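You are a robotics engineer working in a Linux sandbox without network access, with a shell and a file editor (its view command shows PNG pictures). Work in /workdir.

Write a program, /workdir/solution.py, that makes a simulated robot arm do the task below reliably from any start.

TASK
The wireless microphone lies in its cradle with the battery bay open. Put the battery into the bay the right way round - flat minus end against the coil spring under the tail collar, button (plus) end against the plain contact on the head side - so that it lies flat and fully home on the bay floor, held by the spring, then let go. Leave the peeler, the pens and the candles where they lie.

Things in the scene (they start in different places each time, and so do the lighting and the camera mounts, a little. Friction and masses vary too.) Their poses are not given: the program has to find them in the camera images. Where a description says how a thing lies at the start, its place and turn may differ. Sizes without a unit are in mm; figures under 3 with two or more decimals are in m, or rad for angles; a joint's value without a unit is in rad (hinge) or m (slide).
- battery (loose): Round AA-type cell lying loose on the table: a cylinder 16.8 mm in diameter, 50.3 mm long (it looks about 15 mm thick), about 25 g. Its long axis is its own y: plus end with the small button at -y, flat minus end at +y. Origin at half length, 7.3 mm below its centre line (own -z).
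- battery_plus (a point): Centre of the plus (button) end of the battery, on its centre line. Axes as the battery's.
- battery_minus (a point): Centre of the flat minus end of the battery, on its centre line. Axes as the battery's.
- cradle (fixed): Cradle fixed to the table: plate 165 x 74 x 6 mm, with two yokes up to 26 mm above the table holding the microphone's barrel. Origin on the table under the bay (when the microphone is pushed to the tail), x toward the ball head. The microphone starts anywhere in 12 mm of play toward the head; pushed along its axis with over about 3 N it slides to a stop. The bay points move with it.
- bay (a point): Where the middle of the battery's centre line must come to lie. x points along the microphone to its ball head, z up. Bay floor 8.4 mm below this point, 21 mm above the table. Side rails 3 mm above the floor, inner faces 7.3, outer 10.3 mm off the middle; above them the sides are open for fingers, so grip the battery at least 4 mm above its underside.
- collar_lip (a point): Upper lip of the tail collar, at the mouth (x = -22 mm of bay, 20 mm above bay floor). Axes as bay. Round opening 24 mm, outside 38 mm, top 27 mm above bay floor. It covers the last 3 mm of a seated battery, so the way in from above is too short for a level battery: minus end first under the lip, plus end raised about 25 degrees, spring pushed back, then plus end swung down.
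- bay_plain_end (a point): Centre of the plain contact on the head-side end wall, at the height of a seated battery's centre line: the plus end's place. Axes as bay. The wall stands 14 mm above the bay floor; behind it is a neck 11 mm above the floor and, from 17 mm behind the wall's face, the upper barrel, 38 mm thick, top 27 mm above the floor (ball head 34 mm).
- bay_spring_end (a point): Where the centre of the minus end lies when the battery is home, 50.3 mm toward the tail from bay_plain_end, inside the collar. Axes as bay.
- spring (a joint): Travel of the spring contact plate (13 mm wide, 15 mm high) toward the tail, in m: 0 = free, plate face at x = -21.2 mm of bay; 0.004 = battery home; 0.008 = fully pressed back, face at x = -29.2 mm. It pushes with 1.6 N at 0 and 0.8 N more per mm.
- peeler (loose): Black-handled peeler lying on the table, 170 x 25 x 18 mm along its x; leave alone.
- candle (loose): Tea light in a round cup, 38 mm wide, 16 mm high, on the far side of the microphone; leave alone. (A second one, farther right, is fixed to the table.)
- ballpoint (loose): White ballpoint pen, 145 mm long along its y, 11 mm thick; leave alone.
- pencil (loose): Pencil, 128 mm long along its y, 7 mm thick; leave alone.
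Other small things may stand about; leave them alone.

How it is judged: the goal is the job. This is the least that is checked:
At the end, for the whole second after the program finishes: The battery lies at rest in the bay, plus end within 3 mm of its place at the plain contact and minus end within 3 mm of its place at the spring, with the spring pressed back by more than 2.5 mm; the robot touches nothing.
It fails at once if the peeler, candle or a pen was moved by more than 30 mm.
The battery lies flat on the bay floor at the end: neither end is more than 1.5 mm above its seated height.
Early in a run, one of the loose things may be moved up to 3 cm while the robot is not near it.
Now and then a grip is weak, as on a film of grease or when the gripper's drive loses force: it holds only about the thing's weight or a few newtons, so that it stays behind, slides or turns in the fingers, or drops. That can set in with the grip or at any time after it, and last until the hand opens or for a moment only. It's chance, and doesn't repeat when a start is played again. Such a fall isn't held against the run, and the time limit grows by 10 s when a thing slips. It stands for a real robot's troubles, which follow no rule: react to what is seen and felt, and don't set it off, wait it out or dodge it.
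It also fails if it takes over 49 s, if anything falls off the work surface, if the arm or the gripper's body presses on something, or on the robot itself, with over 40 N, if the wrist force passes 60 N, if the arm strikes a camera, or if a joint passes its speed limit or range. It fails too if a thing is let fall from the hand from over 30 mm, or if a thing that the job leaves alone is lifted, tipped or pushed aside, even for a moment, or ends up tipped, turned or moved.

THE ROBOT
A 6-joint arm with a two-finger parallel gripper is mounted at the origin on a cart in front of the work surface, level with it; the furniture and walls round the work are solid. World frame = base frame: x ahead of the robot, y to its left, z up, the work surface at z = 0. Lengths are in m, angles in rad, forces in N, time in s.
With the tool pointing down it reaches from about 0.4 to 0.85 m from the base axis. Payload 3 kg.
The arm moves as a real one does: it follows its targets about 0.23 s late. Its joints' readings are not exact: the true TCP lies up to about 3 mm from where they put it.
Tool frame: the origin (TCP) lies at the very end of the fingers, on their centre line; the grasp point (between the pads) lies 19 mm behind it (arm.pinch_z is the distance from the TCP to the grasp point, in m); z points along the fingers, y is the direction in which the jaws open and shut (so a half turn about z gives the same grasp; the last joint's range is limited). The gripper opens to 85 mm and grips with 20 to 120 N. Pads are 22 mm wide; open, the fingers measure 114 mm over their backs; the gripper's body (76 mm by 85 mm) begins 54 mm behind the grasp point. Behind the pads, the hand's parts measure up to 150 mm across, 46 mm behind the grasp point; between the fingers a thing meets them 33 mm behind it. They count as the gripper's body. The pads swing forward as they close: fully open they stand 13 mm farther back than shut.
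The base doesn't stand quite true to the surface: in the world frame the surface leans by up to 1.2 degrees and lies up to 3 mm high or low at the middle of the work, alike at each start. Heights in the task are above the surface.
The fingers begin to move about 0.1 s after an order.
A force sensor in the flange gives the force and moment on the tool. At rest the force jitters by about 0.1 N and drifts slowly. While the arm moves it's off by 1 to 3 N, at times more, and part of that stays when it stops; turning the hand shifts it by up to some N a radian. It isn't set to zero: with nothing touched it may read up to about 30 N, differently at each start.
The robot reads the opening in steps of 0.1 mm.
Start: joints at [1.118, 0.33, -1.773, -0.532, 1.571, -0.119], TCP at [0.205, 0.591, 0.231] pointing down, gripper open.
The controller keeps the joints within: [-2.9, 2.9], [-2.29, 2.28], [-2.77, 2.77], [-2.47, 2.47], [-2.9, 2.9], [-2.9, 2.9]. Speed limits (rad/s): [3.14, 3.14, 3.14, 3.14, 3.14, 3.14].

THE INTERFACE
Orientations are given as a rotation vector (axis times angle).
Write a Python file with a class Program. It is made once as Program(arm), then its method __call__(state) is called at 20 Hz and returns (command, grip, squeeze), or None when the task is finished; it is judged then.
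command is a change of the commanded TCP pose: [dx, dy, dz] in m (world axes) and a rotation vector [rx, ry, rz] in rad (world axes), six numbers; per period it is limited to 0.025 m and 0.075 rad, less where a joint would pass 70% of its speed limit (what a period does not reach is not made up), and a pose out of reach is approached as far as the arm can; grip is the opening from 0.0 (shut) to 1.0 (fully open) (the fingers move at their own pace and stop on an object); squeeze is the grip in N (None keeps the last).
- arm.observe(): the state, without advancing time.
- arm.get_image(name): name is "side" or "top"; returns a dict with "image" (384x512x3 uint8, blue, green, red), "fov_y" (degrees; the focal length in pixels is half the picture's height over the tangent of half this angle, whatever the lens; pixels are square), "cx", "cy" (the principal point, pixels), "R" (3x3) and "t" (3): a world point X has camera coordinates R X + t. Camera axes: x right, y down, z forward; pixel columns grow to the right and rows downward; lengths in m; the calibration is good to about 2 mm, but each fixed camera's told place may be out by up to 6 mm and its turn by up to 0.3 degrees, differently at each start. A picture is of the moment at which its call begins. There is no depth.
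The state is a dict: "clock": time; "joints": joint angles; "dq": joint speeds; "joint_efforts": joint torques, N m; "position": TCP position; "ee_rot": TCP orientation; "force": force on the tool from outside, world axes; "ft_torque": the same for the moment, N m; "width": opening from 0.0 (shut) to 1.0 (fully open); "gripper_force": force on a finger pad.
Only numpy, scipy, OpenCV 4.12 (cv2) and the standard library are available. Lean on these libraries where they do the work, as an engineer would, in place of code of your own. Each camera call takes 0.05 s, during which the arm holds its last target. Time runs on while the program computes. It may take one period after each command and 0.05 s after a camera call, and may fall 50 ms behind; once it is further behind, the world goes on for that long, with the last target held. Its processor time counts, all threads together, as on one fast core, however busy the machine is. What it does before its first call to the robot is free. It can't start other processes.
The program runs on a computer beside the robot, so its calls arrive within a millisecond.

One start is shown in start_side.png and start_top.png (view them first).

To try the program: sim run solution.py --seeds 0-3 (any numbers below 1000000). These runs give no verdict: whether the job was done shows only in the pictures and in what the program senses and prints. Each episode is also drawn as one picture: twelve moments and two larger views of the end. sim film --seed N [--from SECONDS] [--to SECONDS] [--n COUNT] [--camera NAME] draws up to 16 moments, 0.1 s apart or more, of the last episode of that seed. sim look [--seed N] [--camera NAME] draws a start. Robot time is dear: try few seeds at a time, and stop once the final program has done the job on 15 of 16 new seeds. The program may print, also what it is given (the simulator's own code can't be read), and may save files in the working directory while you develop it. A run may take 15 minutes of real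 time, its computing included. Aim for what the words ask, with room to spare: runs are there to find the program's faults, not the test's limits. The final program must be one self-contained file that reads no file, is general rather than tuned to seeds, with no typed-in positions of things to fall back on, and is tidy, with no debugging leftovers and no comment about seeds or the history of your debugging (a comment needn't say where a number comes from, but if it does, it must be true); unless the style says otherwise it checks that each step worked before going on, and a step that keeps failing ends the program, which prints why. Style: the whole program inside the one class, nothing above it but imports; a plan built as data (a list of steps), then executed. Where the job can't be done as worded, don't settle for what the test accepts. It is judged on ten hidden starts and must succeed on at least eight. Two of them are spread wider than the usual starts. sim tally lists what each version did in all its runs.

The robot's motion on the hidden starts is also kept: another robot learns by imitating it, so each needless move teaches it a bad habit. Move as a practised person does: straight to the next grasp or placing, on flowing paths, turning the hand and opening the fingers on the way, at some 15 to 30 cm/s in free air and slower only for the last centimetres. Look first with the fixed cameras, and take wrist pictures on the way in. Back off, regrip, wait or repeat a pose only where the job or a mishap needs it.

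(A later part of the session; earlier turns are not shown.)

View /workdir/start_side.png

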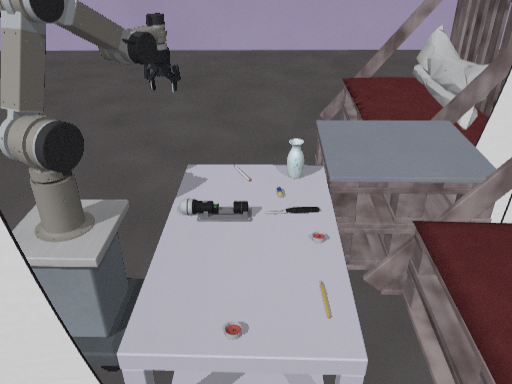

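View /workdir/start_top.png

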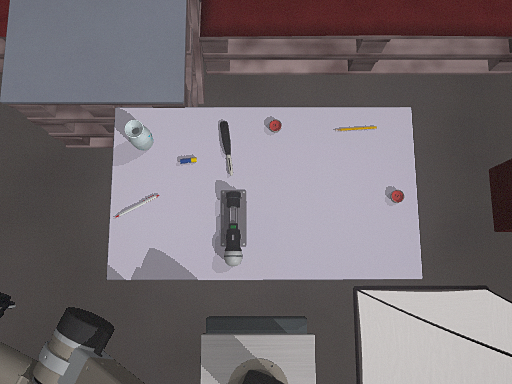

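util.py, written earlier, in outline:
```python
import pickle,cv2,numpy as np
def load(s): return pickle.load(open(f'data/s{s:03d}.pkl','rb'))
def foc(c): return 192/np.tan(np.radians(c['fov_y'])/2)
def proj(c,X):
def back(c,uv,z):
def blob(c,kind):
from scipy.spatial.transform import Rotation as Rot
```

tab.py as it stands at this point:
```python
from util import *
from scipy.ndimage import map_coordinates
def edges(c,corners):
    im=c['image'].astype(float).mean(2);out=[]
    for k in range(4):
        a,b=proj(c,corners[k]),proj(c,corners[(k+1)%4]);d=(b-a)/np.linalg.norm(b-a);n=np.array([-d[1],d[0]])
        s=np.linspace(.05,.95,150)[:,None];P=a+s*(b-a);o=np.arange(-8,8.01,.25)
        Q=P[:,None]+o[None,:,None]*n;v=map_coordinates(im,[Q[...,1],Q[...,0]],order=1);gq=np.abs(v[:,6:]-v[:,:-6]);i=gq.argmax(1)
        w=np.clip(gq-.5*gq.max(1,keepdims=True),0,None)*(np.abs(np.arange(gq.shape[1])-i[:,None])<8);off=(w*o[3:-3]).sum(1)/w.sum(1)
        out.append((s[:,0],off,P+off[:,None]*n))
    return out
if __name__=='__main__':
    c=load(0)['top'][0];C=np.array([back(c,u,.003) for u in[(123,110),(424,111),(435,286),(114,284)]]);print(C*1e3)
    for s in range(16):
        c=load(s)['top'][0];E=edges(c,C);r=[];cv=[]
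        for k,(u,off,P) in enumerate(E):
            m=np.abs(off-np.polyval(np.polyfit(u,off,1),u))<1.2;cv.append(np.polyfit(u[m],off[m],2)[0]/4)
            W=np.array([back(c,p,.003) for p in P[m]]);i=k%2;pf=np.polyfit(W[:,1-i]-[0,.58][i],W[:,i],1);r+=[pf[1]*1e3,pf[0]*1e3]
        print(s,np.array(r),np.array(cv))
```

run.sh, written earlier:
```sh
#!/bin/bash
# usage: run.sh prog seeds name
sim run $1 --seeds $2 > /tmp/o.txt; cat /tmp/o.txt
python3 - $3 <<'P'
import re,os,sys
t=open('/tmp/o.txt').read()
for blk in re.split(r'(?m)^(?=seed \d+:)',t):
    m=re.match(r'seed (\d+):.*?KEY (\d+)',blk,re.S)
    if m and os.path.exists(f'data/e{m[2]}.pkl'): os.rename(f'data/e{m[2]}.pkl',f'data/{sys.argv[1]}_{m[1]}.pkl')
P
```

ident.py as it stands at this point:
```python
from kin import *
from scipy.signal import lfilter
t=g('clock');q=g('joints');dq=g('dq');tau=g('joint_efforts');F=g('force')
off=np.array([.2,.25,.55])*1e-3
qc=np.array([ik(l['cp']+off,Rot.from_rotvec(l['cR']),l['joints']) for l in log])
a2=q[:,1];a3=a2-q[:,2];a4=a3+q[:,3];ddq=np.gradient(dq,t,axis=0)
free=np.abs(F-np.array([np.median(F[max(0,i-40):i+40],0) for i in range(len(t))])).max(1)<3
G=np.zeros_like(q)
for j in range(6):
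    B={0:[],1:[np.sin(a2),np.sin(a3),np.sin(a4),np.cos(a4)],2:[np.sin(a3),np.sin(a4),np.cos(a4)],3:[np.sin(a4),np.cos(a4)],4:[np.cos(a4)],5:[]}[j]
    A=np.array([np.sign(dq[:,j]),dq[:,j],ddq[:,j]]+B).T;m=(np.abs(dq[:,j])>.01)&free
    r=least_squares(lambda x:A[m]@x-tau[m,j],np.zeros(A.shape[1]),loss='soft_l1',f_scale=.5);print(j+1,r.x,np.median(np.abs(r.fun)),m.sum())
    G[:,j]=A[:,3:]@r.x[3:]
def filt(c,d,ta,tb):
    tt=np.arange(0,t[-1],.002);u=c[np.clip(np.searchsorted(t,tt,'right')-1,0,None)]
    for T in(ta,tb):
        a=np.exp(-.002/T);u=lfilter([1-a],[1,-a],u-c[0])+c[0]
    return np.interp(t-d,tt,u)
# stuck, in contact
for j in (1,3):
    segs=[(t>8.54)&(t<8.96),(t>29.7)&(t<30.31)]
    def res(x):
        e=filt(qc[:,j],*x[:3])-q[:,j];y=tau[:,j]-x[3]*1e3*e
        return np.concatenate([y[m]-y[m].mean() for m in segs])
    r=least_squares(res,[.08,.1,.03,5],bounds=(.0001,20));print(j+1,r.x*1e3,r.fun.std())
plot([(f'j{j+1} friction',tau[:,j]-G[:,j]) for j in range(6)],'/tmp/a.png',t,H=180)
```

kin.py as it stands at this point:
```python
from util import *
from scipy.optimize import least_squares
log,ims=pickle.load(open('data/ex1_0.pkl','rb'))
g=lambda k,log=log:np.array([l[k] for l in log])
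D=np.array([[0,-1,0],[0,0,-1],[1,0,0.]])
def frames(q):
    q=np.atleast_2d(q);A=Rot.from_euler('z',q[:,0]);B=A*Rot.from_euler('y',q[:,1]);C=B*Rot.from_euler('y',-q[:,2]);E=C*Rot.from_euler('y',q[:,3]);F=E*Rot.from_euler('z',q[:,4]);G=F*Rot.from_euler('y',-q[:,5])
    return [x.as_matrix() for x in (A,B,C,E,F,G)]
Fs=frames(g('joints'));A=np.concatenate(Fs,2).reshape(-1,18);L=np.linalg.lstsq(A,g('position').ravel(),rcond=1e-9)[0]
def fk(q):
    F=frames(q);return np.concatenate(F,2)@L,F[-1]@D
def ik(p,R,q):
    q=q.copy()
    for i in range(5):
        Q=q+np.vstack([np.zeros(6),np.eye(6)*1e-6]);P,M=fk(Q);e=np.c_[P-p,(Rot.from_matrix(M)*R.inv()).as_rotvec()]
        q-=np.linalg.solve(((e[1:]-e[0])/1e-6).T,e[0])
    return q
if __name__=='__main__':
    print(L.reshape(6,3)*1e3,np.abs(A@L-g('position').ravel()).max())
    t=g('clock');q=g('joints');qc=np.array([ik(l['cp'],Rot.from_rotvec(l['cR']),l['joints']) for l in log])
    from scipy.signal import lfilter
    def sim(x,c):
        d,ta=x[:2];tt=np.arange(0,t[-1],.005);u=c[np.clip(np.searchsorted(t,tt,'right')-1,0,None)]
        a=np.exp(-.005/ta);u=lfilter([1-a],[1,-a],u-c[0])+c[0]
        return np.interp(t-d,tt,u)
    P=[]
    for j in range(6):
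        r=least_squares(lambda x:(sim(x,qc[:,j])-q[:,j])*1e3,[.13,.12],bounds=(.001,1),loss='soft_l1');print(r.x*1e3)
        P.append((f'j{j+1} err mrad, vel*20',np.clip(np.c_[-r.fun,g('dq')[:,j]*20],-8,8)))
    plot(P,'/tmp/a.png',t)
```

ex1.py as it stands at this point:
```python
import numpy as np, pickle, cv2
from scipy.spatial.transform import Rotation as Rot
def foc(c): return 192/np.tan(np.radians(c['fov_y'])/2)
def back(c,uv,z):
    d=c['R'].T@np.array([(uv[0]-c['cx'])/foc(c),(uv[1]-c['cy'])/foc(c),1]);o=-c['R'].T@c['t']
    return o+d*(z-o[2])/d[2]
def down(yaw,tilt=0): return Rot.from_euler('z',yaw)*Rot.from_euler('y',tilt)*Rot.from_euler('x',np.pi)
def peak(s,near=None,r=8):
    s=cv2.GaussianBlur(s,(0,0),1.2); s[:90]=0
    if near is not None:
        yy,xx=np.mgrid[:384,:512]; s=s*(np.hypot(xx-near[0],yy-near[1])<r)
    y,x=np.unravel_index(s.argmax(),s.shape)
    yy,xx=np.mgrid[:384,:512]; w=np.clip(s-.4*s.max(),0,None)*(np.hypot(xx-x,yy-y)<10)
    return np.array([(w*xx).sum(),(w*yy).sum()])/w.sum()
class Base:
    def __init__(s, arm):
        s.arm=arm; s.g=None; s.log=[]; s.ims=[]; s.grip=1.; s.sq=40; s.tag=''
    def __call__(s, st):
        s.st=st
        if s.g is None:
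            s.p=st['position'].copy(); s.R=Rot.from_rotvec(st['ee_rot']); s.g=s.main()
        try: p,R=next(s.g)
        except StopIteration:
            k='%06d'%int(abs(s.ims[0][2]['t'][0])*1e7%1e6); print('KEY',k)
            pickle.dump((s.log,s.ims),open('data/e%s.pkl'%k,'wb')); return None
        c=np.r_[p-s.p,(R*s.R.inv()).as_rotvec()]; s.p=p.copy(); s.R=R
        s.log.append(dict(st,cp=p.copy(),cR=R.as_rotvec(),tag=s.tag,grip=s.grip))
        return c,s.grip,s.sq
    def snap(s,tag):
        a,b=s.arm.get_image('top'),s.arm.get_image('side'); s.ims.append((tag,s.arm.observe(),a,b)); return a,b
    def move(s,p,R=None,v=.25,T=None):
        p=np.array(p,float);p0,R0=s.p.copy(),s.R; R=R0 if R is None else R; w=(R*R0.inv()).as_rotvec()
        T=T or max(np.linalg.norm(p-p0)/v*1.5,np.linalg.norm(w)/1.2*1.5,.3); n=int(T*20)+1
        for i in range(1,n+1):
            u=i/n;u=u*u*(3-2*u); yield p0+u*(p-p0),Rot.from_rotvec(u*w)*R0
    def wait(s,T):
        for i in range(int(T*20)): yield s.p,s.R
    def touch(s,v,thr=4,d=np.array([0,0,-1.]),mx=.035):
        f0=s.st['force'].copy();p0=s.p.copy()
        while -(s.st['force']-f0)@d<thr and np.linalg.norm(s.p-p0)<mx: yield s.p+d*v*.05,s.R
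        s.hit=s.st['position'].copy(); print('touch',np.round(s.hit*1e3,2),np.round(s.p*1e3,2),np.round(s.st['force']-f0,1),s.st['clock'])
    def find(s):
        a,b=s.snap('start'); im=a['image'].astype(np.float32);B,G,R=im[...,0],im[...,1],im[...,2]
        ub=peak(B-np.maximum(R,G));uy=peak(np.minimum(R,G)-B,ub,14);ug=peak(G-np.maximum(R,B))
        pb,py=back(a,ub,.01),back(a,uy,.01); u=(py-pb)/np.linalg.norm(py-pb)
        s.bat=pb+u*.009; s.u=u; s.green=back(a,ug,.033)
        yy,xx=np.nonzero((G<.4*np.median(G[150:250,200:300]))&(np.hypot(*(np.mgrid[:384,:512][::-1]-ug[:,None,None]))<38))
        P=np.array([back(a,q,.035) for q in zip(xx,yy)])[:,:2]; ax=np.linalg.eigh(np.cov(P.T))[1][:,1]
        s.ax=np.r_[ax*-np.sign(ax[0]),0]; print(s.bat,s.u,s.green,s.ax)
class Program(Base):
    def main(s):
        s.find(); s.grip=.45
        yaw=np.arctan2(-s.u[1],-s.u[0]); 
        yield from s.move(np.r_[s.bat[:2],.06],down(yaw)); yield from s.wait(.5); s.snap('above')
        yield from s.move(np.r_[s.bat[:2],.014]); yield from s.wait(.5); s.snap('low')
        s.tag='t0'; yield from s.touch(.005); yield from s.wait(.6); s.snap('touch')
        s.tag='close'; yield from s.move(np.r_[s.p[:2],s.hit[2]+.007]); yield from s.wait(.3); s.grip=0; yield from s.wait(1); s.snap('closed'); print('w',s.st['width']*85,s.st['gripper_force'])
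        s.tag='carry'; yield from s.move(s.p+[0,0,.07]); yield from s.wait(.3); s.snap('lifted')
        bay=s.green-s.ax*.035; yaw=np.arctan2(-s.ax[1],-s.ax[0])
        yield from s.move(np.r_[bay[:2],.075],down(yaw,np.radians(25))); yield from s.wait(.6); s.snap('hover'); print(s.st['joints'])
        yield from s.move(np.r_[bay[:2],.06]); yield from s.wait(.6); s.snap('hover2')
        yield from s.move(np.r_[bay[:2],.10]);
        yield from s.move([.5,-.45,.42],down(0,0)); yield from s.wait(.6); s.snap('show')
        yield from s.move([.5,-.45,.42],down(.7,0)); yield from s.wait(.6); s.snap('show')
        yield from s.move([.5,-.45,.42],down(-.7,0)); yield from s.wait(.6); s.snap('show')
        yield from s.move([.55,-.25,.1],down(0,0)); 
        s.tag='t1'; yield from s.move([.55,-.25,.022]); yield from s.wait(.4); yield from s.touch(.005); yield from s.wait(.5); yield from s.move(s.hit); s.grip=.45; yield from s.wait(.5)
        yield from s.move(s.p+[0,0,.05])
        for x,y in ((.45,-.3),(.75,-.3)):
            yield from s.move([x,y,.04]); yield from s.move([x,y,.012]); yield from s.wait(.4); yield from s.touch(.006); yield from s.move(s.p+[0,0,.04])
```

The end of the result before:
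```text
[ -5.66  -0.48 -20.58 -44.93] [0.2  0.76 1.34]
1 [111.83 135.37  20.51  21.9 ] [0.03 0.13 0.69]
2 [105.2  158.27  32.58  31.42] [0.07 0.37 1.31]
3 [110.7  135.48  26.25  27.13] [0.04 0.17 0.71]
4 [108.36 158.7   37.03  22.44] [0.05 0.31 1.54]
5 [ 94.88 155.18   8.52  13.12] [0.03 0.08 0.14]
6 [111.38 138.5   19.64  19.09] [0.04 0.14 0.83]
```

```bash
cd /workdir; cat > rect.py <<'E'
from util import *
from scipy.ndimage import map_coordinates
def cen(s,uv,r):
    yy,xx=np.mgrid[:384,:512];m=np.hypot(xx-uv[0],yy-uv[1])<r;pk=s[m].max();w=np.clip(s/pk-.25,0,.4)*m;return np.array([(w*xx).sum(),(w*yy).sum()])/w.sum()
def rect(c,im,o,ax,xs,ys,z):
    ay=np.array([-ax[1],ax[0],0]);P=o+xs[None,:,None]*ax+ys[:,None,None]*ay;P[...,2]=z;U=proj(c,P).astype(np.float32)
    return cv2.remap(im,U[...,0],U[...,1],cv2.INTER_LINEAR)
M=[];Bt=[]
for s in range(16):
    d=load(s);c=d['top'][0];im=np.mean([k['image'] for k in d['top']],0).astype(np.float32);im/=np.median(im[150:260,150:400].reshape(-1,3),0)
    B,G,R=im[...,0],im[...,1],im[...,2]
    g=back(c,cen(G-np.maximum(R,B),blob(c,'g'),6),.036)
    best=[]
    for a in np.arange(np.pi/2,1.5*np.pi,.004):
        ax=np.array([np.cos(a),np.sin(a),0]);xs=np.r_[-.09:-.06:.003,.012:.05:.003]
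        best.append((rect(c,np.clip(G,0,.45),g,ax,xs,np.arange(-.019,.0191,.002),.032).mean(),a))
    a=min(best)[1];ax=np.array([np.cos(a),np.sin(a),0])
    M.append(rect(c,im,g,ax,np.arange(-.13,.12,.0002),np.arange(-.045,.045,.0002),.032))
    ub=cen(B-np.maximum(R,G),blob(c,'b'),10);uy=cen(np.minimum(R,G)-B,ub,13);pb,py=back(c,ub,.012),back(c,uy,.012);u=(py-pb)/np.linalg.norm(py-pb);print(np.linalg.norm(py-pb)*1e3,np.degrees(a),g*1e3,pb*1e3)
    Bt.append(rect(c,im,(pb+py)/2,u,np.arange(-.04,.0349,.00006)[:1250],np.arange(-.015,.015,.00006),.012))
a=np.mean(M,0)[:,:1240]*200;b=np.mean(Bt,0)[:,:1240]*200
for k in range(0,1250,50):cv2.line(a,(k,0),(k,12),(0,0,255));cv2.putText(a,str(k//5-130),(k,24),0,.4,(0,0,255))
for k in range(-40,35,5):x=int((k+40)/.06);cv2.line(b,(x,0),(x,12),(0,0,255));cv2.putText(b,str(k),(x,24),0,.4,(0,0,255))
cv2.imwrite('/tmp/a.png',np.vstack([a,b]))
log,ims=pickle.load(open('data/ex1_0.pkl','rb'));T=[]
for k,ci in((8,3),(9,3),(10,3),(10,2)):
    c=ims[k][ci];x,y=proj(c,ims[k][1]['position']).astype(int);T.append(cv2.resize(np.clip(c['image'][y-22:y+14,x-22:x+22]*1.7,0,255),None,fx=10,fy=10,interpolation=cv2.INTER_CUBIC))
U=[]
for k,ci in((1,2),(1,3),(6,2),(6,3)):
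    c=ims[k][ci];st=ims[k][1];x,y=proj(c,st['position']+Rot.from_rotvec(st['ee_rot']).apply([0,0,-.26])).astype(int);U.append(cv2.resize(c['image'][y-27:y+28,x-27:x+28],None,fx=8,fy=8,interpolation=cv2.INTER_NEAREST))
cv2.imwrite('/tmp/b.png',np.vstack([np.hstack(T),np.hstack(U)]))
E
python3 rect.py
```

View /tmp/a.png

View /tmp/b.png

```text
24.932283046905322 161.73431595037914 [ 517.43 -135.55   36.  ] [553.76 167.78  12.  ]
24.787992762879487 222.9262084703511 [564.21  -5.8   36.  ] [508.25 143.83  12.  ]
24.82422353820602 161.96349906843147 [561.86 -55.18  36.  ] [470.53 265.2   12.  ]
24.823906625523747 182.81916281119345 [500.64 -15.85  36.  ] [546.21 169.36  12.  ]
24.502907030744264 171.5891900266293 [471.99  39.23  36.  ] [534.79 342.93  12.  ]
24.708557943485864 175.71448615157124 [576.91 -50.42  36.  ] [451.87 250.54  12.  ]
23.919787219692093 196.79933301238555 [480.87 -89.06  36.  ] [480.31 207.51  12.  ]
24.236762982639434 159.44248476985584 [437.64  21.79  36.  ] [542.57 103.21  12.  ]
24.184456806881453 221.55110976203713 [588.04  16.69  36.  ] [429.65 116.66  12.  ]
24.65137171271144 167.6930770197397 [ 599.93 -184.36   36.  ] [521.75 268.5   12.  ]
24.697163934538093 170.67245755442 [ 593.88 -190.08   36.  ] [564.43 212.19  12.  ]
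24.21521527890828 141.79538467982647 [556.13 -83.85  36.  ] [531.55 107.74  12.  ]
25.060244928762177 161.73431595037914 [ 581.13 -100.25   36.  ] [522.05 284.64  12.  ]
25.0155531098511 169.0681757280537 [ 547.76 -137.     36.  ] [580.37 275.43  12.  ]
24.758738937239475 200.92462913732749 [585.08  -1.01  36.  ] [617.01 305.56  12.  ]
24.746090046364106 156.9214704712802 [ 620.85 -108.15   36.  ] [437.51 235.12  12.  ]
[ WARN:0@3.626] global loadsave.cpp:1063 imwrite_ Unsupported depth image for selected encoder is fallbacked to CV_8U.
Traceback (most recent call last):
  File "/workdir/rect.py", line 31, in <module>
    cv2.imwrite('/tmp/b.png',np.vstack([np.hstack(T),np.hstack(U)]))
                             ~~~~~~~~~^^^^^^^^^^^^^^^^^^^^^^^^^^^^^
ValueError: all the input array dimensions except for the concatenation axis must match exactly, but along dimension 1, the array at index 0 has size 1700 and the array at index 1 has size 1760
```

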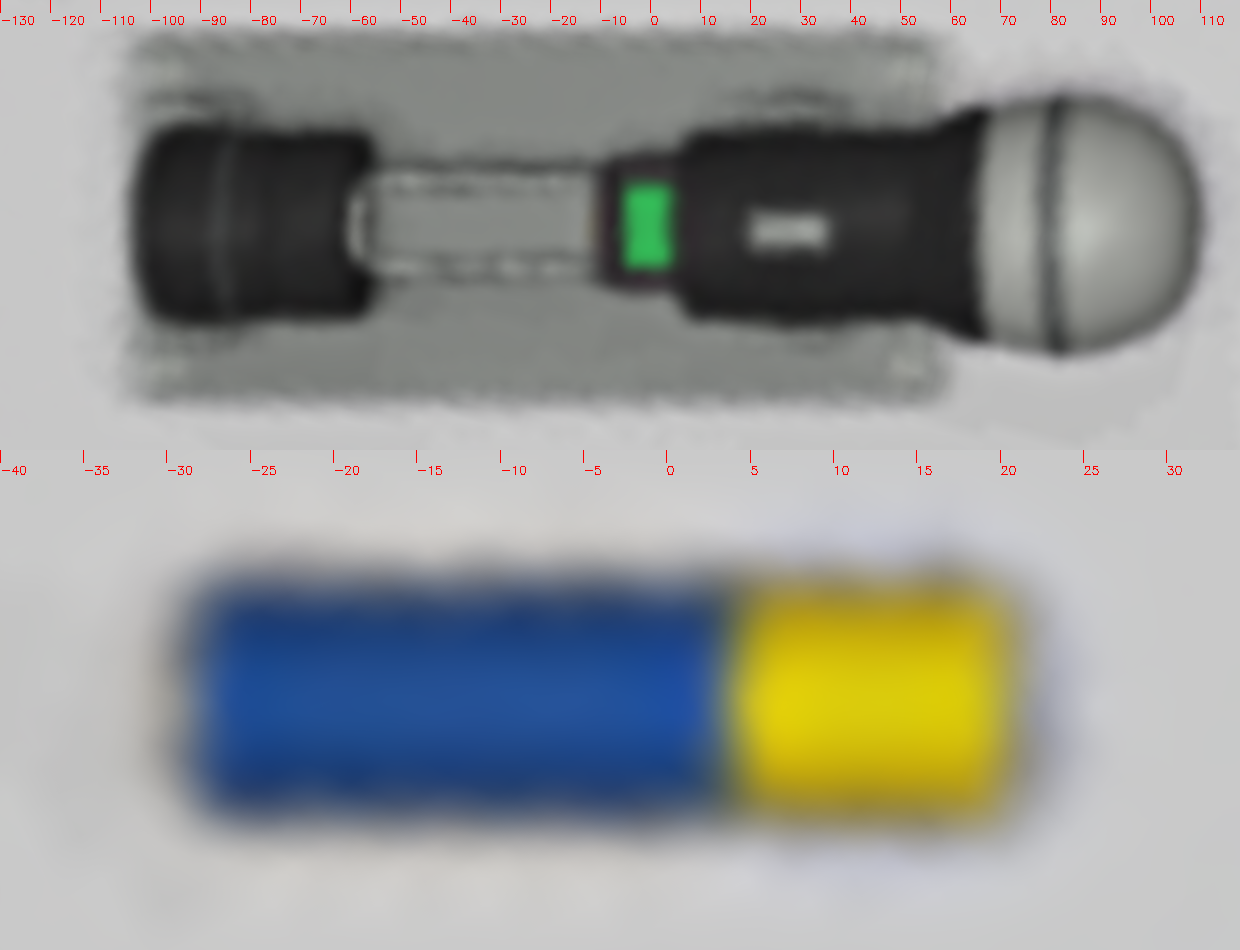

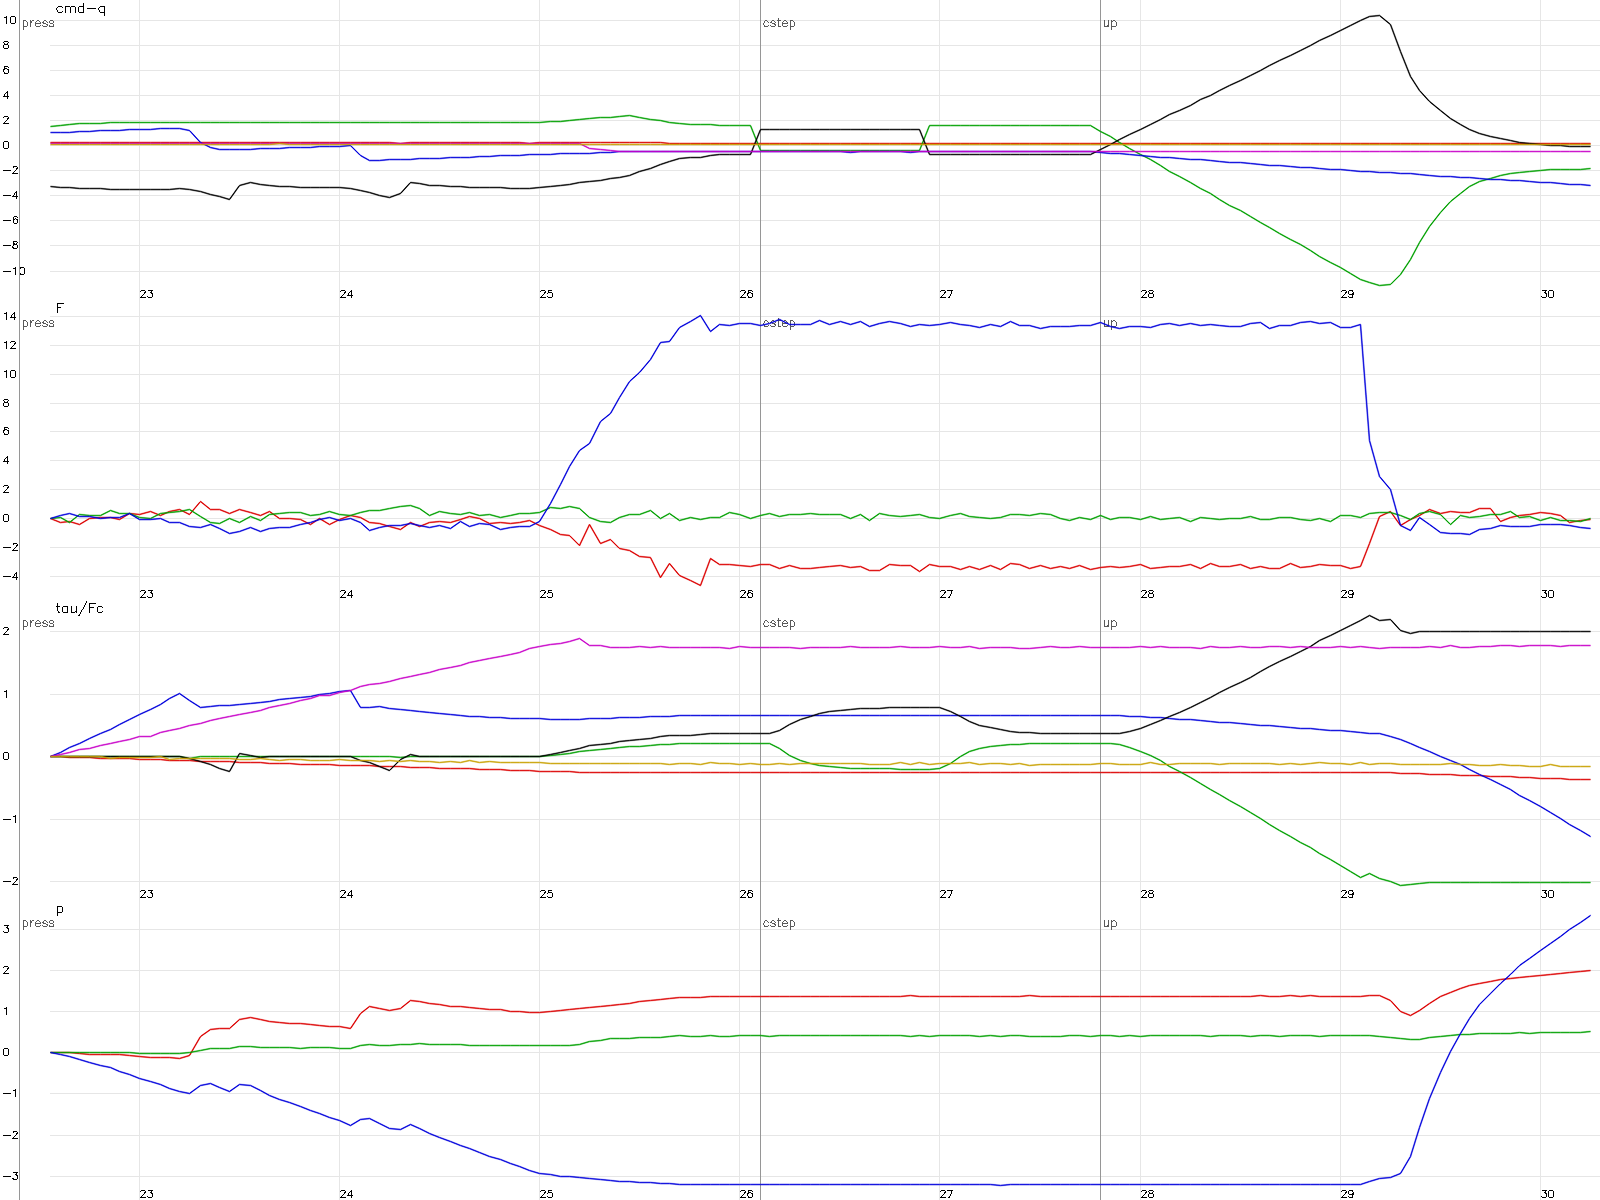

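```bash
cd /workdir; python3 - <<'E'
from util import *
log,ims=pickle.load(open('data/ex1_0.pkl','rb'));T=[]
for k,ci in((8,3),(9,3),(10,3),(10,2)):
    c=ims[k][ci];x,y=proj(c,ims[k][1]['position']).astype(int);im=cv2.copyMakeBorder(c['image'],0,0,0,40,0);T.append(cv2.resize(np.clip(im[y-22:y+14,x-22:x+22]*1.7,0,255),None,fx=10,fy=10,interpolation=cv2.INTER_CUBIC))
U=[]
for k,ci in((1,2),(1,3),(6,2),(6,3)):
    c=ims[k][ci];st=ims[k][1];x,y=proj(c,st['position']+Rot.from_rotvec(st['ee_rot']).apply([0,0,-.26])).astype(int);U.append(cv2.resize(c['image'][y-27:y+28,x-27:x+28],None,fx=8,fy=8,interpolation=cv2.INTER_NEAREST))
cv2.imwrite('/tmp/b.png',np.vstack([np.hstack(T),np.hstack(U)]).astype(np.uint8))
E
```

View /tmp/b.png

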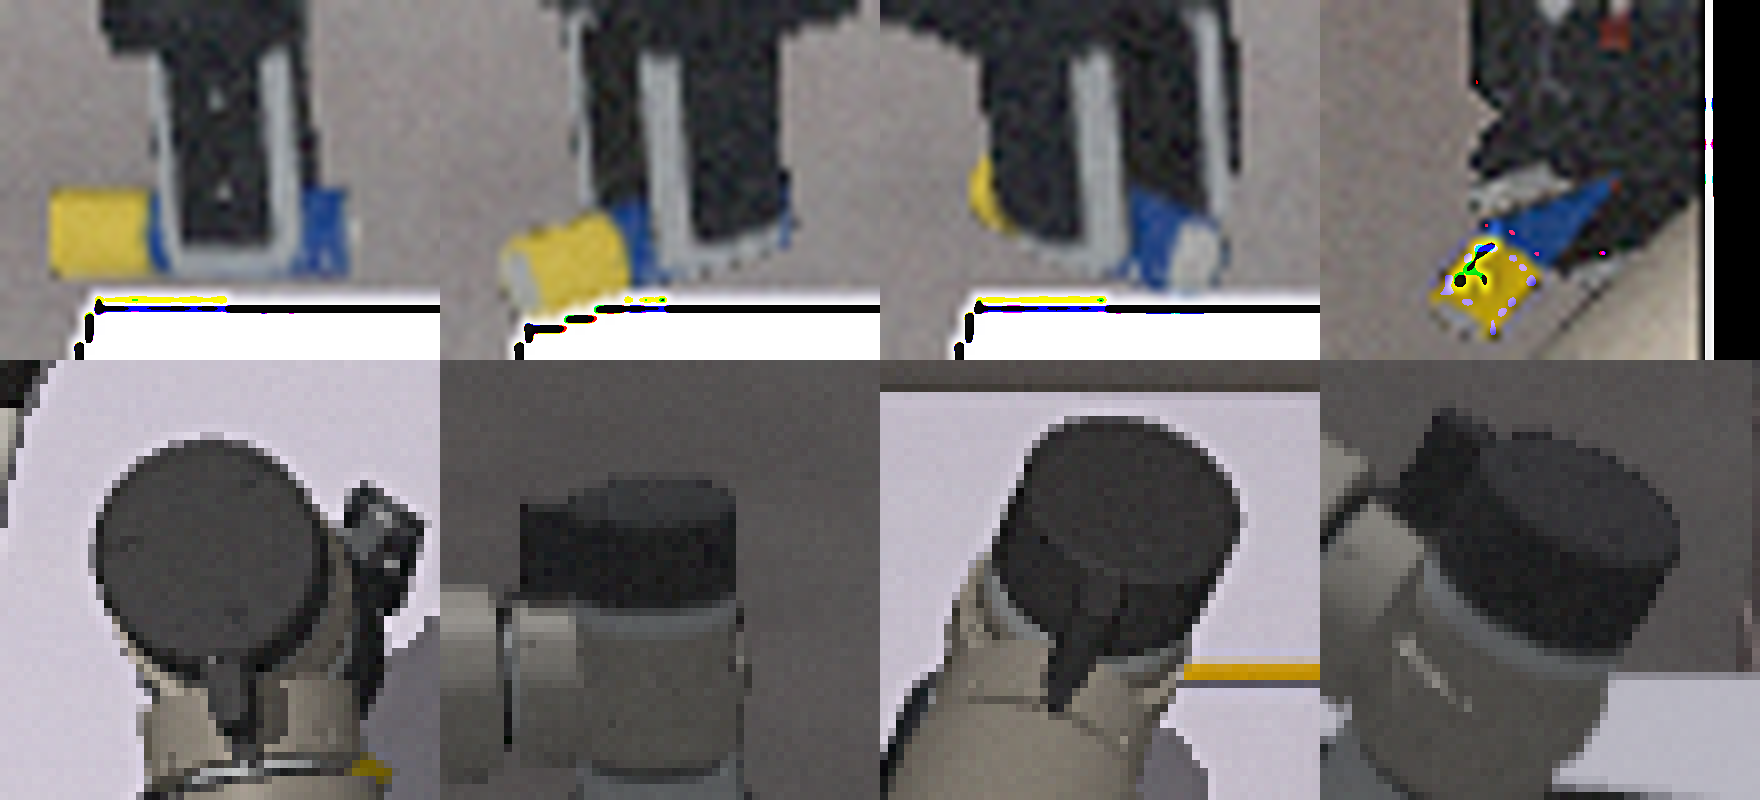

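```bash
cd /workdir; python3 - <<'E'
s=open('ex1.py').read().split('class Program')[0]
s+='''
class Program(Base):
    def main(s):
        s.find(); s.grip=.42
        yaw=np.arctan2(-s.u[1],-s.u[0]); yaw=(yaw-.3+np.pi)%(2*np.pi)-np.pi+.3
        if abs(yaw-.2)>2.7: yaw-=np.pi*np.sign(yaw)
        mid=down((yaw+1.237)/2)
        yield from s.move(np.r_[s.bat[:2]+[-.04,.08],.10],mid); s.snap('way')
        yield from s.move(np.r_[s.bat[:2],.03],down(yaw)); s.snap('above')
        yield from s.move(np.r_[s.bat[:2],.0065],T=.7); yield from s.wait(.3); s.snap('low')
        s.tag='t0'; yield from s.touch(.003,2.5); s.snap('touch')
        s.tag='close'; yield from s.move(np.r_[s.p[:2],s.hit[2]+.006]); yield from s.wait(.5); s.grip=0; s.sq=60; yield from s.wait(.4)
        s.tag='carry'; yield from s.move(s.p+[0,0,.07],down(yaw/2)); s.snap('lifted')
        bay=s.green-s.ax*.035; yaw=np.arctan2(-s.ax[1],-s.ax[0])
        yield from s.move(np.r_[bay[:2],.08],down(yaw,np.radians(10))); s.snap('hover')
        yield from s.move(np.r_[bay[:2],.06],down(yaw,np.radians(25)));yield from s.wait(.4); s.snap('hover2')
        if SHOW:
            yield from s.move([.55,.03,.4],down(0,-.4))
            R=down(0,-np.pi/2); yield from s.move([.42,.03,.93],R)
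            for sg in (1,):
                R2=R*Rot.from_euler('z',sg*np.pi/2); yield from s.move(s.p,R2)
                for y in (-.0,.015,.03,.045,.06):
                    yield from s.move([.42,y,.93]); yield from s.wait(.3); s.snap('show')
'''
open('ex3.py','w').write('SHOW=0\n'+s);open('ex3s.py','w').write('SHOW=1\n'+s)
E
./run.sh ex3s.py 5 ex3; for s in 2 6 8 9 11; do :; done; ./run.sh ex3.py 8-11 ex3; python3 - <<'E'
from util import *
log,ims=pickle.load(open('data/ex3_5.pkl','rb'));T=[]
for tag,st,c,_ in ims:
    if tag=='show':
        x,y=proj(c,st['position']).astype(int);T.append(cv2.resize(c['image'][y-22:y+22,x-48:x+48],None,fx=9,fy=9,interpolation=cv2.INTER_CUBIC))
cv2.imwrite('/tmp/b.png',np.hstack([np.vstack(T[:2]),np.vstack(T[3:])]))
E
```

View /tmp/b.png

```text
seed 5: ran (24.2 s)
  peaks (forces smoothed over 0.04 s; joint_speed as a share of its limit): {'wrist_N': 24.58, 'joint_speed': 0.43}
  printed:
    [0.44788923 0.25808541 0.01      ] [-0.51135804  0.85936776  0.        ] [ 0.57762796 -0.05058492  0.033     ] [-0.9979871   0.06341722  0.        ]
    touch [448.18 258.28   3.35] [447.89 258.09   2.  ] [-2.7 -0.9  7.1] 6.5
    KEY 374160
seed 5 drawn, picture: /workdir/pics/film_21_5.png
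1 run
seed 8: ran (13.0 s)
  peaks (forces smoothed over 0.04 s; joint_speed as a share of its limit): {'wrist_N': 32.78, 'joint_speed': 0.35}
  printed:
    [0.43267196 0.10956258 0.01      ] [ 0.35568718 -0.93460507  0.        ] [0.58854048 0.01684179 0.033     ] [-0.7514848  -0.65975041  0.        ]
    touch [432.99 109.51   2.09] [432.67 109.56   0.8 ] [-2.  -1.2  4.1] 6.85
    KEY 344789
seed 9: ran (14.8 s)
  peaks (forces smoothed over 0.04 s; joint_speed as a share of its limit): {'wrist_N': 26.39, 'joint_speed': 0.45}
  printed:
    [0.52948474 0.26581341 0.01      ] [ 0.92408614 -0.38218426  0.        ] [ 0.60012162 -0.18472844  0.033     ] [-0.97643574  0.21580836  0.        ]
    touch [529.73 266.1    2.76] [529.48 265.81   1.4 ] [-5.  -1.1  7.2] 6.5
    KEY 405893
seed 10: ran (14.15 s)
  peaks (forces smoothed over 0.04 s; joint_speed as a share of its limit): {'wrist_N': 20.28, 'joint_speed': 0.44}
  printed:
    [0.56688174 0.20464861 0.01      ] [ 0.25985522 -0.96564759  0.        ] [ 0.59402508 -0.19040988  0.033     ] [-0.98866855  0.15011495  0.        ]
    touch [567.17 204.87   2.17] [566.88 204.65   0.8 ] [-3.7 -1.   6.5] 6.85
    KEY 247401
seed 11: stopped at 6.51 s: the force at the wrist passed 60 N (6.51 s)
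  peaks (forces smoothed over 0.04 s; joint_speed as a share of its limit): {'wrist_N': 62.49, 'joint_speed': 0.34}
  printed:
    [0.53831817 0.11279329 0.01      ] [0.79250533 0.60986498 0.        ] [ 0.55641167 -0.08399165  0.033     ] [-0.78225101  0.62296337  0.        ]
seed 8 drawn, picture: /workdir/pics/film_25_8.png
seed 9 drawn, picture: /workdir/pics/film_25_9.png
seed 10 drawn, picture: /workdir/pics/film_25_10.png
seed 11 drawn, picture: /workdir/pics/film_25_11.png
4 run
```

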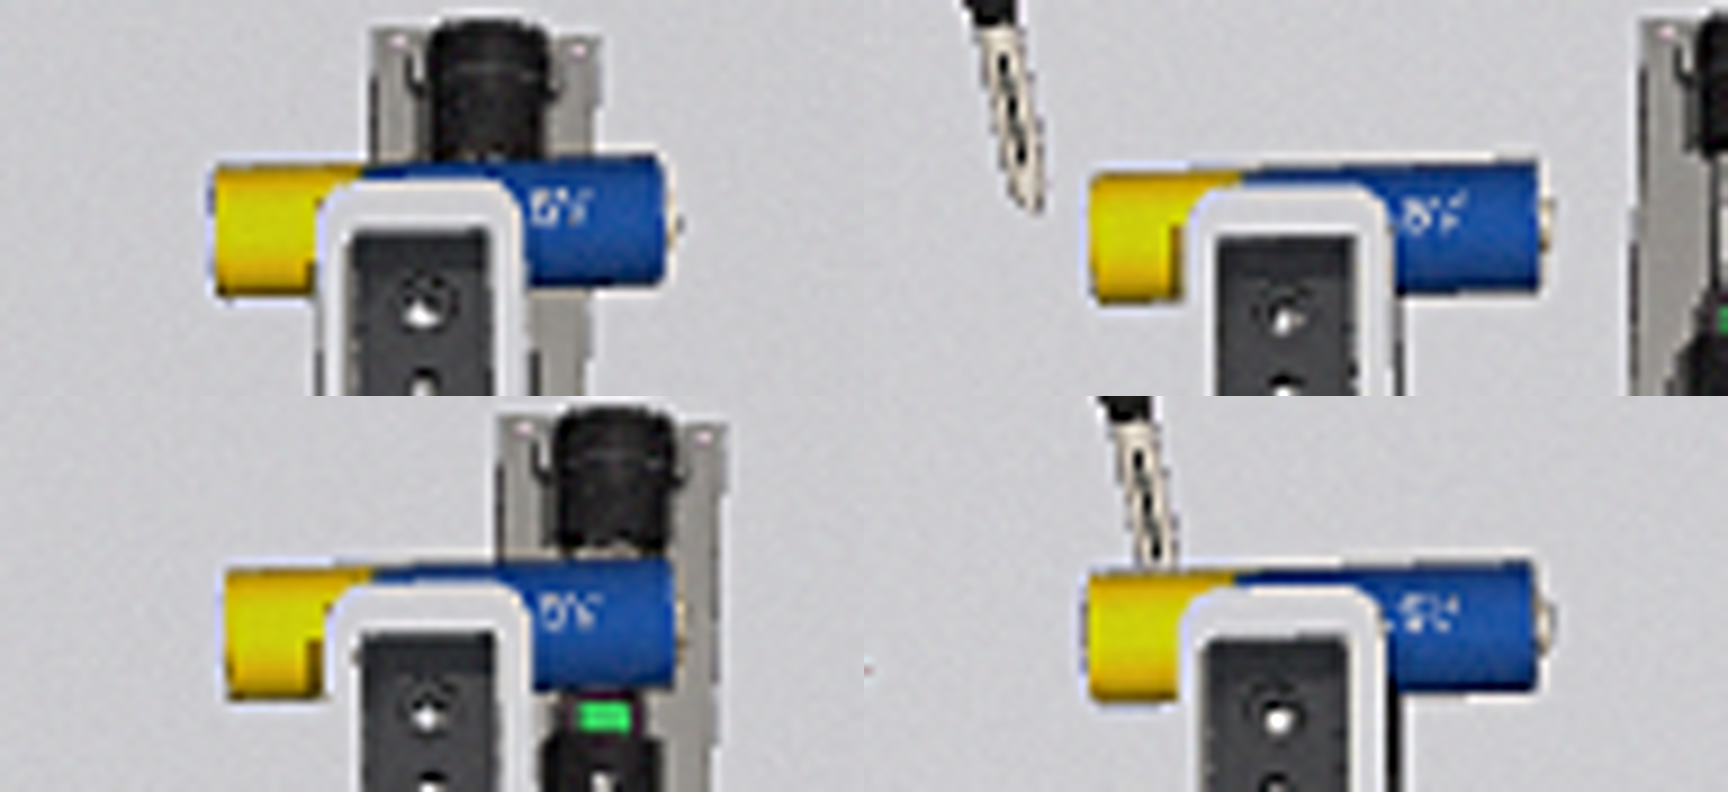

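```bash
cd /workdir; cat > cap.py <<'E'
from util import *
from tab import edges
from scipy.ndimage import map_coordinates
from scipy.optimize import minimize,least_squares
def outline(c,p,R,r,z1,z2,n=48):
    a=np.linspace(0,2*np.pi,n,endpoint=False);V=np.vstack([np.c_[r*np.cos(a),r*np.sin(a),np.full(n,z)] for z in(z1,z2)])
    H=cv2.convexHull(proj(c,p+V@R.T).astype(np.float32))[:,0];H=np.vstack([H,H[:1]]).astype(float);s=np.r_[0,np.cumsum(np.linalg.norm(np.diff(H,axis=0),axis=1))]
    u=np.linspace(0,s[-1],120,endpoint=False);P=np.c_[np.interp(u,s,H[:,0]),np.interp(u,s,H[:,1])];T=np.roll(P,-1,0)-np.roll(P,1,0);N=np.c_[T[:,1],-T[:,0]];N/=np.linalg.norm(N,axis=1)[:,None]
    return P,N
def feat(c):
    im=c['image'].astype(np.float32);tab=np.median(im[150:260,150:400].max(2));return cv2.GaussianBlur(np.clip(im.max(2)/tab,0,.6),(0,0),.8)
def flux(f,P,N):
    s=lambda Q:map_coordinates(f,Q.T[::-1],order=1);return (s(P+N*.8)-s(P-N*.8)).mean()
def shift(f,P,N):
    G=[(flux(f,P+[x,y],N),x,y) for x in range(-6,7) for y in range(-6,7)];x0=np.array(max(G)[1:],float)
    r=minimize(lambda d:-flux(f,P+d,N),x0,method='Nelder-Mead',options=dict(initial_simplex=x0+np.array([[0,0],[.5,0],[0,.5]]),xatol=.01));return r.x,-r.fun
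D={}
for n in('ex1_0','ex2_3','ex3_5','ex3_8','ex3_9','ex3_10'):
    ims=pickle.load(open(f'data/{n}.pkl','rb'))[1];D[n]=(ims[0][2],[(tag,st['position'],Rot.from_rotvec(st['ee_rot']).as_matrix(),c,feat(c)) for tag,st,c,_ in ims[1:] if tag not in('show','end','closed','touch')])
if __name__=='__main__':
    g=np.array([.031,-.262,-.305])
    for it in range(4):
        S={n:[shift(f,*outline(c,p,R,*g)) for _,p,R,c,f in D[n][1]] for n in D}
        def sc(x): return -np.mean([flux(f,P+s[0]+(outline(c,p,R,*g)[0].mean(0)-P.mean(0)),N) for n in D for (_,p,R,c,f),s in zip(D[n][1],S[n]) for P,N in[outline(c,p,R,x[0]*1e-3,g[2]+x[1]*1e-3,g[2])]])
        r=minimize(sc,[g[0]*1e3,(g[1]-g[2])*1e3],method='Nelder-Mead',options=dict(xatol=.1));g[0]=r.x[0]*1e-3;g[1]=g[2]+r.x[1]*1e-3;print(g*1e3,r.fun)
    T=[]
    for n in D:
        for (tag,p,R,c,f) in D[n][1]:
            P,N=outline(c,p,R,*g);s,v=shift(f,P,N);print(n,tag,s,v)
            x,y=P.mean(0).astype(int);im=cv2.resize(c['image'][y-25:y+25,x-25:x+25],None,fx=4,fy=4,interpolation=0)
            for u in((P+s-[x-25,y-25]+.5)*4)[::3]:cv2.circle(im,tuple(u.astype(int)),0,(0,0,255))
            T.append(im)
    T+=[T[0]*0]*8;cv2.imwrite('/tmp/a.png',np.vstack([np.hstack(T[i*8:i*8+8]) for i in range(4)]))
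E
python3 cap.py
```

View /tmp/a.png

```text
[  30.6  -260.85 -305.  ] -0.15281295776367188
[  30.59 -260.81 -305.  ] -0.15291601419448853
[  30.59 -260.81 -305.  ] -0.15291661024093628
[  30.59 -260.81 -305.  ] -0.15291661024093628
ex1_0 above [ 0.23 -0.21] 0.1678013801574707
ex1_0 low [ 0.16 -0.18] 0.16903352737426758
ex1_0 lifted [ 0.27 -0.07] 0.1665092557668686
ex1_0 hover [-2.62  3.31] 0.17285409569740295
ex1_0 hover2 [-2.51  3.2 ] 0.1734781712293625
ex2_3 held [2.04 1.51] 0.1689622849225998
ex3_5 way [-0.74  2.8 ] 0.10932963341474533
ex3_5 above [-0.27  1.95] 0.1941312700510025
ex3_5 low [1.36 1.45] 0.18076594173908234
ex3_5 lifted [2.43 1.85] 0.18722577393054962
ex3_5 hover [-3.68  6.46] 0.1888682097196579
ex3_5 hover2 [-1.1   6.26] 0.09673304110765457
ex3_8 way [-0.91  2.32] 0.1768305003643036
ex3_8 above [-4.15  3.27] 0.15101149678230286
ex3_8 low [0.85 1.21] 0.1531796157360077
ex3_8 lifted [1.03 1.5 ] 0.16385048627853394
ex3_8 hover [0.64 8.86] 0.19366662204265594
ex3_8 hover2 [1.6  1.02] 0.09903774410486221
ex3_9 way [-1.22  0.72] 0.09154736250638962
ex3_9 above [-3.48 -0.34] 0.18517306447029114
ex3_9 low [ 0.03 -1.16] 0.18041731417179108
ex3_9 lifted [ 0.4  -0.96] 0.17869287729263306
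ex3_9 hover [-5.82  1.25] 0.13880842924118042
ex3_9 hover2 [-0.92 -1.32] 0.0963902622461319
ex3_10 way [-0.76  3.57] 0.1342017948627472
ex3_10 above [-5.43  2.86] 0.13822689652442932
ex3_10 low [0.02 1.67] 0.14044076204299927
ex3_10 lifted [0.54 2.27] 0.1406203955411911
ex3_10 hover [-5.58  4.38] 0.14407803118228912
ex3_10 hover2 [-1.84  5.48] 0.10563162714242935
```

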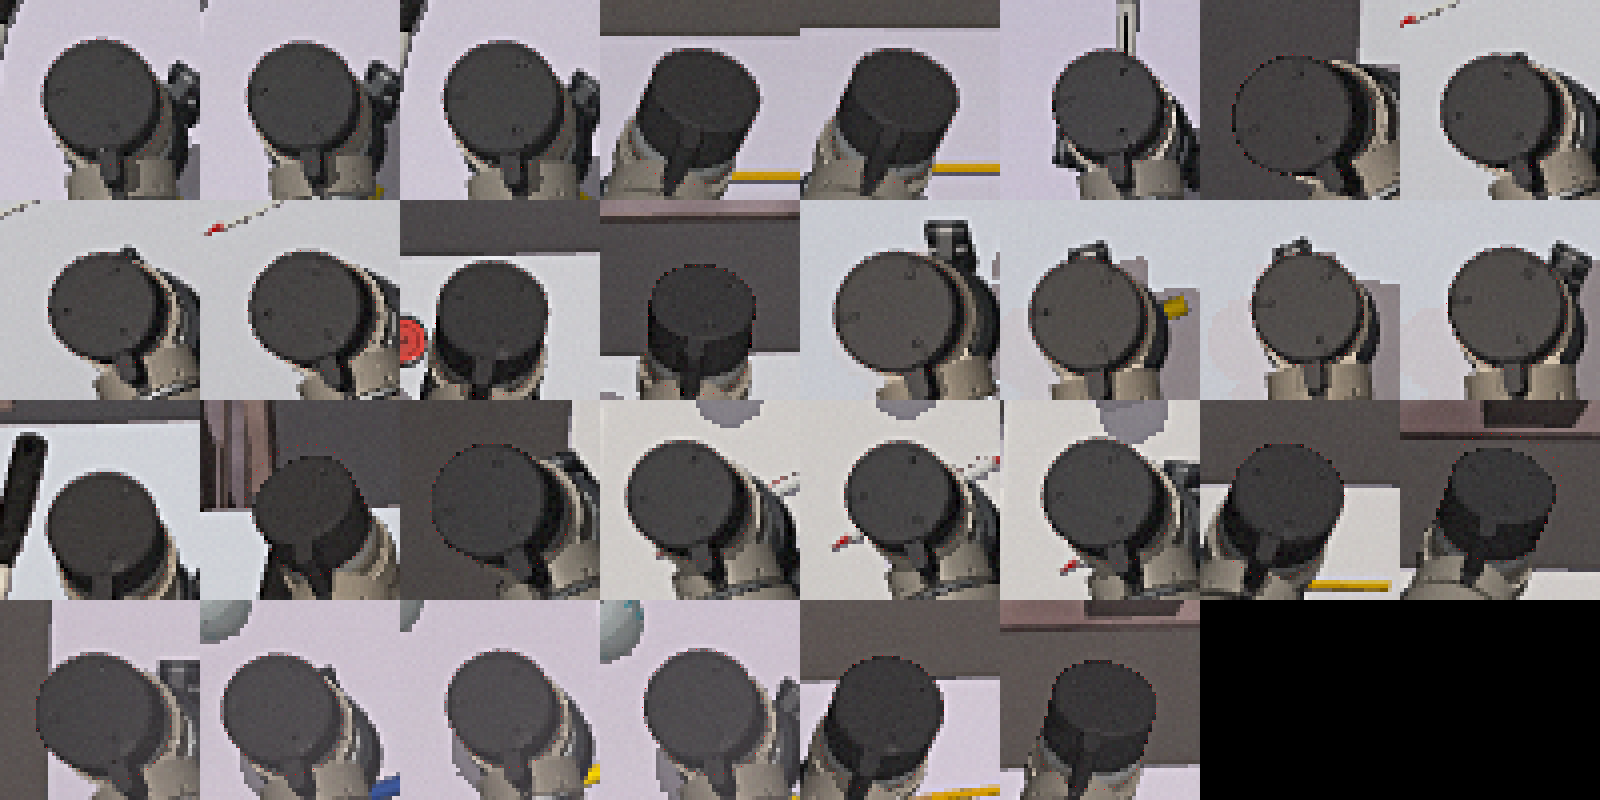

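```bash
cd /workdir; cat > cap2.py <<'E'
from cap import *
P_=np.array([[550,161,1.68+1.25],[450,-300,-1.3+1.25],[750,-300,-3.2+1.25],[448,258,3.45+1],[433,110,2.15+1],[530,266,2.85+1],[567,205,2.27+1]])
pl=np.linalg.lstsq(np.c_[np.ones(7),P_[:,:2]],P_[:,2],rcond=None)[0];print('plane',pl*[1,1e3,1e3],np.c_[np.ones(7),P_[:,:2]]@pl-P_[:,2]);pl[0]/=1e3
def cam(c,x): 
    o=-c['R'].T@c['t']+x[:3];R=Rot.from_rotvec(x[3:]).as_matrix()@c['R'];return dict(c,R=R,t=-R@o)
def onplane(c,U):
    d=np.c_[(U-[c['cx'],c['cy']])/foc(c),np.ones(len(U))]@c['R'];o=-c['R'].T@c['t'];n=np.array([-pl[1],-pl[2],1]);return o+d*((pl[0]-o@n)/(d@n))[:,None]
C=np.array([[.8165,.433,.003],[.8165,-.468,-.003],[.3013,-.468,0],[.3013,.433,.005]])
def tabpts(c):
    o=[]
    for u,off,P in edges(c,C):
        m=np.abs(off-np.polyval(np.polyfit(u,off,1),u))<1.2;pf=np.polyfit(u[m],P[m],1);o.append(np.array([.1,.9])[:,None]*pf[0]+pf[1])
    return o
def tabres(c,T): return np.concatenate([onplane(c,T[k])[:,k%2] for k in range(4)])
if __name__=='__main__':
  O={};g=np.array([.0306,-.247,-.291])
  for n in D:
    log,ims=pickle.load(open(f'data/{n}.pkl','rb'));t=np.array([l['clock'] for l in log]);obs=[]
    for tag,st,c,_ in ims[1:]:
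        if tag in('show',):continue
        l=log[np.abs(t-(st['clock']-.1)).argmin()];p,R=l['position'],Rot.from_rotvec(l['ee_rot']).as_matrix()
        s,v=shift(feat(c),*outline(c,p,R,*g));obs.append((tag,p,R,proj(c,p+R@[0,0,-.269])+s,v,s))
    O[n]=(ims[0][2],tabpts(ims[0][2]),obs)
  def res(x):
    r=[]
    for i,n in enumerate(O):
        c0,T,obs=O[n];xi=x[11+6*i:17+6*i];c=cam(c0,xi*1e-3);r+=[xi/3,(tabres(c,T)*1e3-x[3:11])/.7]
        for tag,p,R,u,v,s in obs:r.append((proj(c,p+R@[0,0,x[0]*1e-3]+[x[1]*1e-3,x[2]*1e-3,0])-u)/(.15 if v>.13 else .5))
    return np.concatenate(r)
  r=least_squares(res,np.r_[-269,0,0,816,816,-468,-468,301,301,433,433,np.zeros(6*len(O))],loss='soft_l1');x=r.x;print(x[:11]);print(x[11:].reshape(-1,6))
  for i,n in enumerate(O):
    c=cam(O[n][0],x[11+6*i:17+6*i]*1e-3);print(n,tabres(c,O[n][1])*1e3-x[3:11])
    for tag,p,R,u,v,s in O[n][2]:print('   ',tag,s,proj(c,p+R@[0,0,x[0]*1e-3]+[x[1]*1e-3,x[2]*1e-3,0])-u,round(v,3))
E
python3 cap2.py
```

```text
plane [ 5.07 -6.16  7.93] [ 0.02 -0.04  0.01 -0.1   0.12  0.06 -0.07]
[-267.81    0.82    0.84  819.47  818.29 -471.69 -471.25  301.56  303.34  431.69  430.33]
[[-2.   -0.95 -1.29  0.32  0.3   1.16]
 [ 0.65  0.42 -1.59 -0.33  3.03 -5.36]
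 [ 1.17 -0.85  4.16 -0.7   0.59  0.13]
 [ 2.39  1.66 -1.39 -0.01  0.04 -1.55]
 [-4.26 -3.03 -0.42  1.15  0.38 -1.71]
 [ 0.52  2.66  1.12 -0.56 -3.8  -1.8 ]]
ex1_0 [-0.2   0.4   0.04 -0.35  0.02 -0.33 -0.17  0.18]
    above [-0.59 -1.52] [-0.03  0.05] 0.171
    low [-0.61 -1.38] [ 0.02 -0.04] 0.17
    touch [-0.6  -1.45] [0.01 0.05] 0.168
    closed [-0.57 -1.45] [-0.02  0.04] 0.163
    lifted [-0.68 -1.58] [0.05 0.09] 0.17
    hover [-0.63 -0.94] [-0.01 -0.13] 0.166
    hover2 [-0.66 -0.99] [ 0.02 -0.07] 0.168
ex2_3 [-0.26  0.01 -0.18 -0.16  0.22  0.11  0.13  0.05]
    held [1.14 0.38] [0.01 0.01] 0.166
    end [1.14 0.42] [ 0.01 -0.03] 0.169
ex3_5 [ 0.14  0.21 -0.   -0.09 -0.02 -0.25 -0.02  0.05]
    way [0.16 0.43] [0.14 0.24] 0.105
    above [0.05 0.67] [0.01 0.07] 0.194
    low [0.05 0.73] [-0.01 -0.01] 0.183
    touch [0.07 0.77] [-0.03 -0.04] 0.183
    lifted [0.1  0.72] [-0.04  0.04] 0.198
    hover [-0.7   1.64] [ 0.12 -0.34] 0.189
    hover2 [-0.04 -2.03] [-0.54  3.52] 0.091
ex3_8 [ 0.12  0.24  0.08 -0.18  0.03 -0.13  0.09  0.2 ]
    way [0.5  0.75] [-0.03  0.11] 0.173
    above [0.36 0.77] [ 0.08 -0.  ] 0.149
    low [0.48 0.69] [-0.06  0.02] 0.145
    touch [0.44 0.74] [-0.01 -0.03] 0.144
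    lifted [0.42 0.82] [ 0.03 -0.06] 0.156
    hover [0.46 0.88] [-0.09 -0.14] 0.192
    hover2 [-1.61 -2.27] [1.99 3.06] 0.098
ex3_9 [-0.06 -0.54 -0.08  0.28 -0.06  0.44 -0.14 -0.43]
    way [-1.47 -2.8 ] [0.16 0.24] 0.089
    above [-1.41 -2.4 ] [ 0.09 -0.07] 0.184
    low [-1.3  -2.39] [ 0.02 -0.02] 0.181
    touch [-1.28 -2.4 ] [-0.   -0.01] 0.18
    lifted [-1.32 -2.5 ] [-0.05 -0.02] 0.18
    hover [-1.75 -2.85] [-0.03  0.17] 0.135
    hover2 [-1.96 -2.83] [0.2  0.33] 0.094
ex3_10 [ 0.25 -0.41  0.14  0.64 -0.18  0.19  0.1  -0.1 ]
    way [-0.74  0.53] [-0.07 -0.02] 0.134
    above [-0.93  0.51] [ 0.02 -0.03] 0.138
    low [-0.91  0.48] [-0.05 -0.03] 0.142
    touch [-1.03  0.46] [ 0.07 -0.01] 0.141
    lifted [-0.92  0.53] [ 0.01 -0.06] 0.144
    hover [-1.31  0.12] [-0.09  0.31] 0.146
    hover2 [-1.85  0.06] [0.35 0.51] 0.103
```

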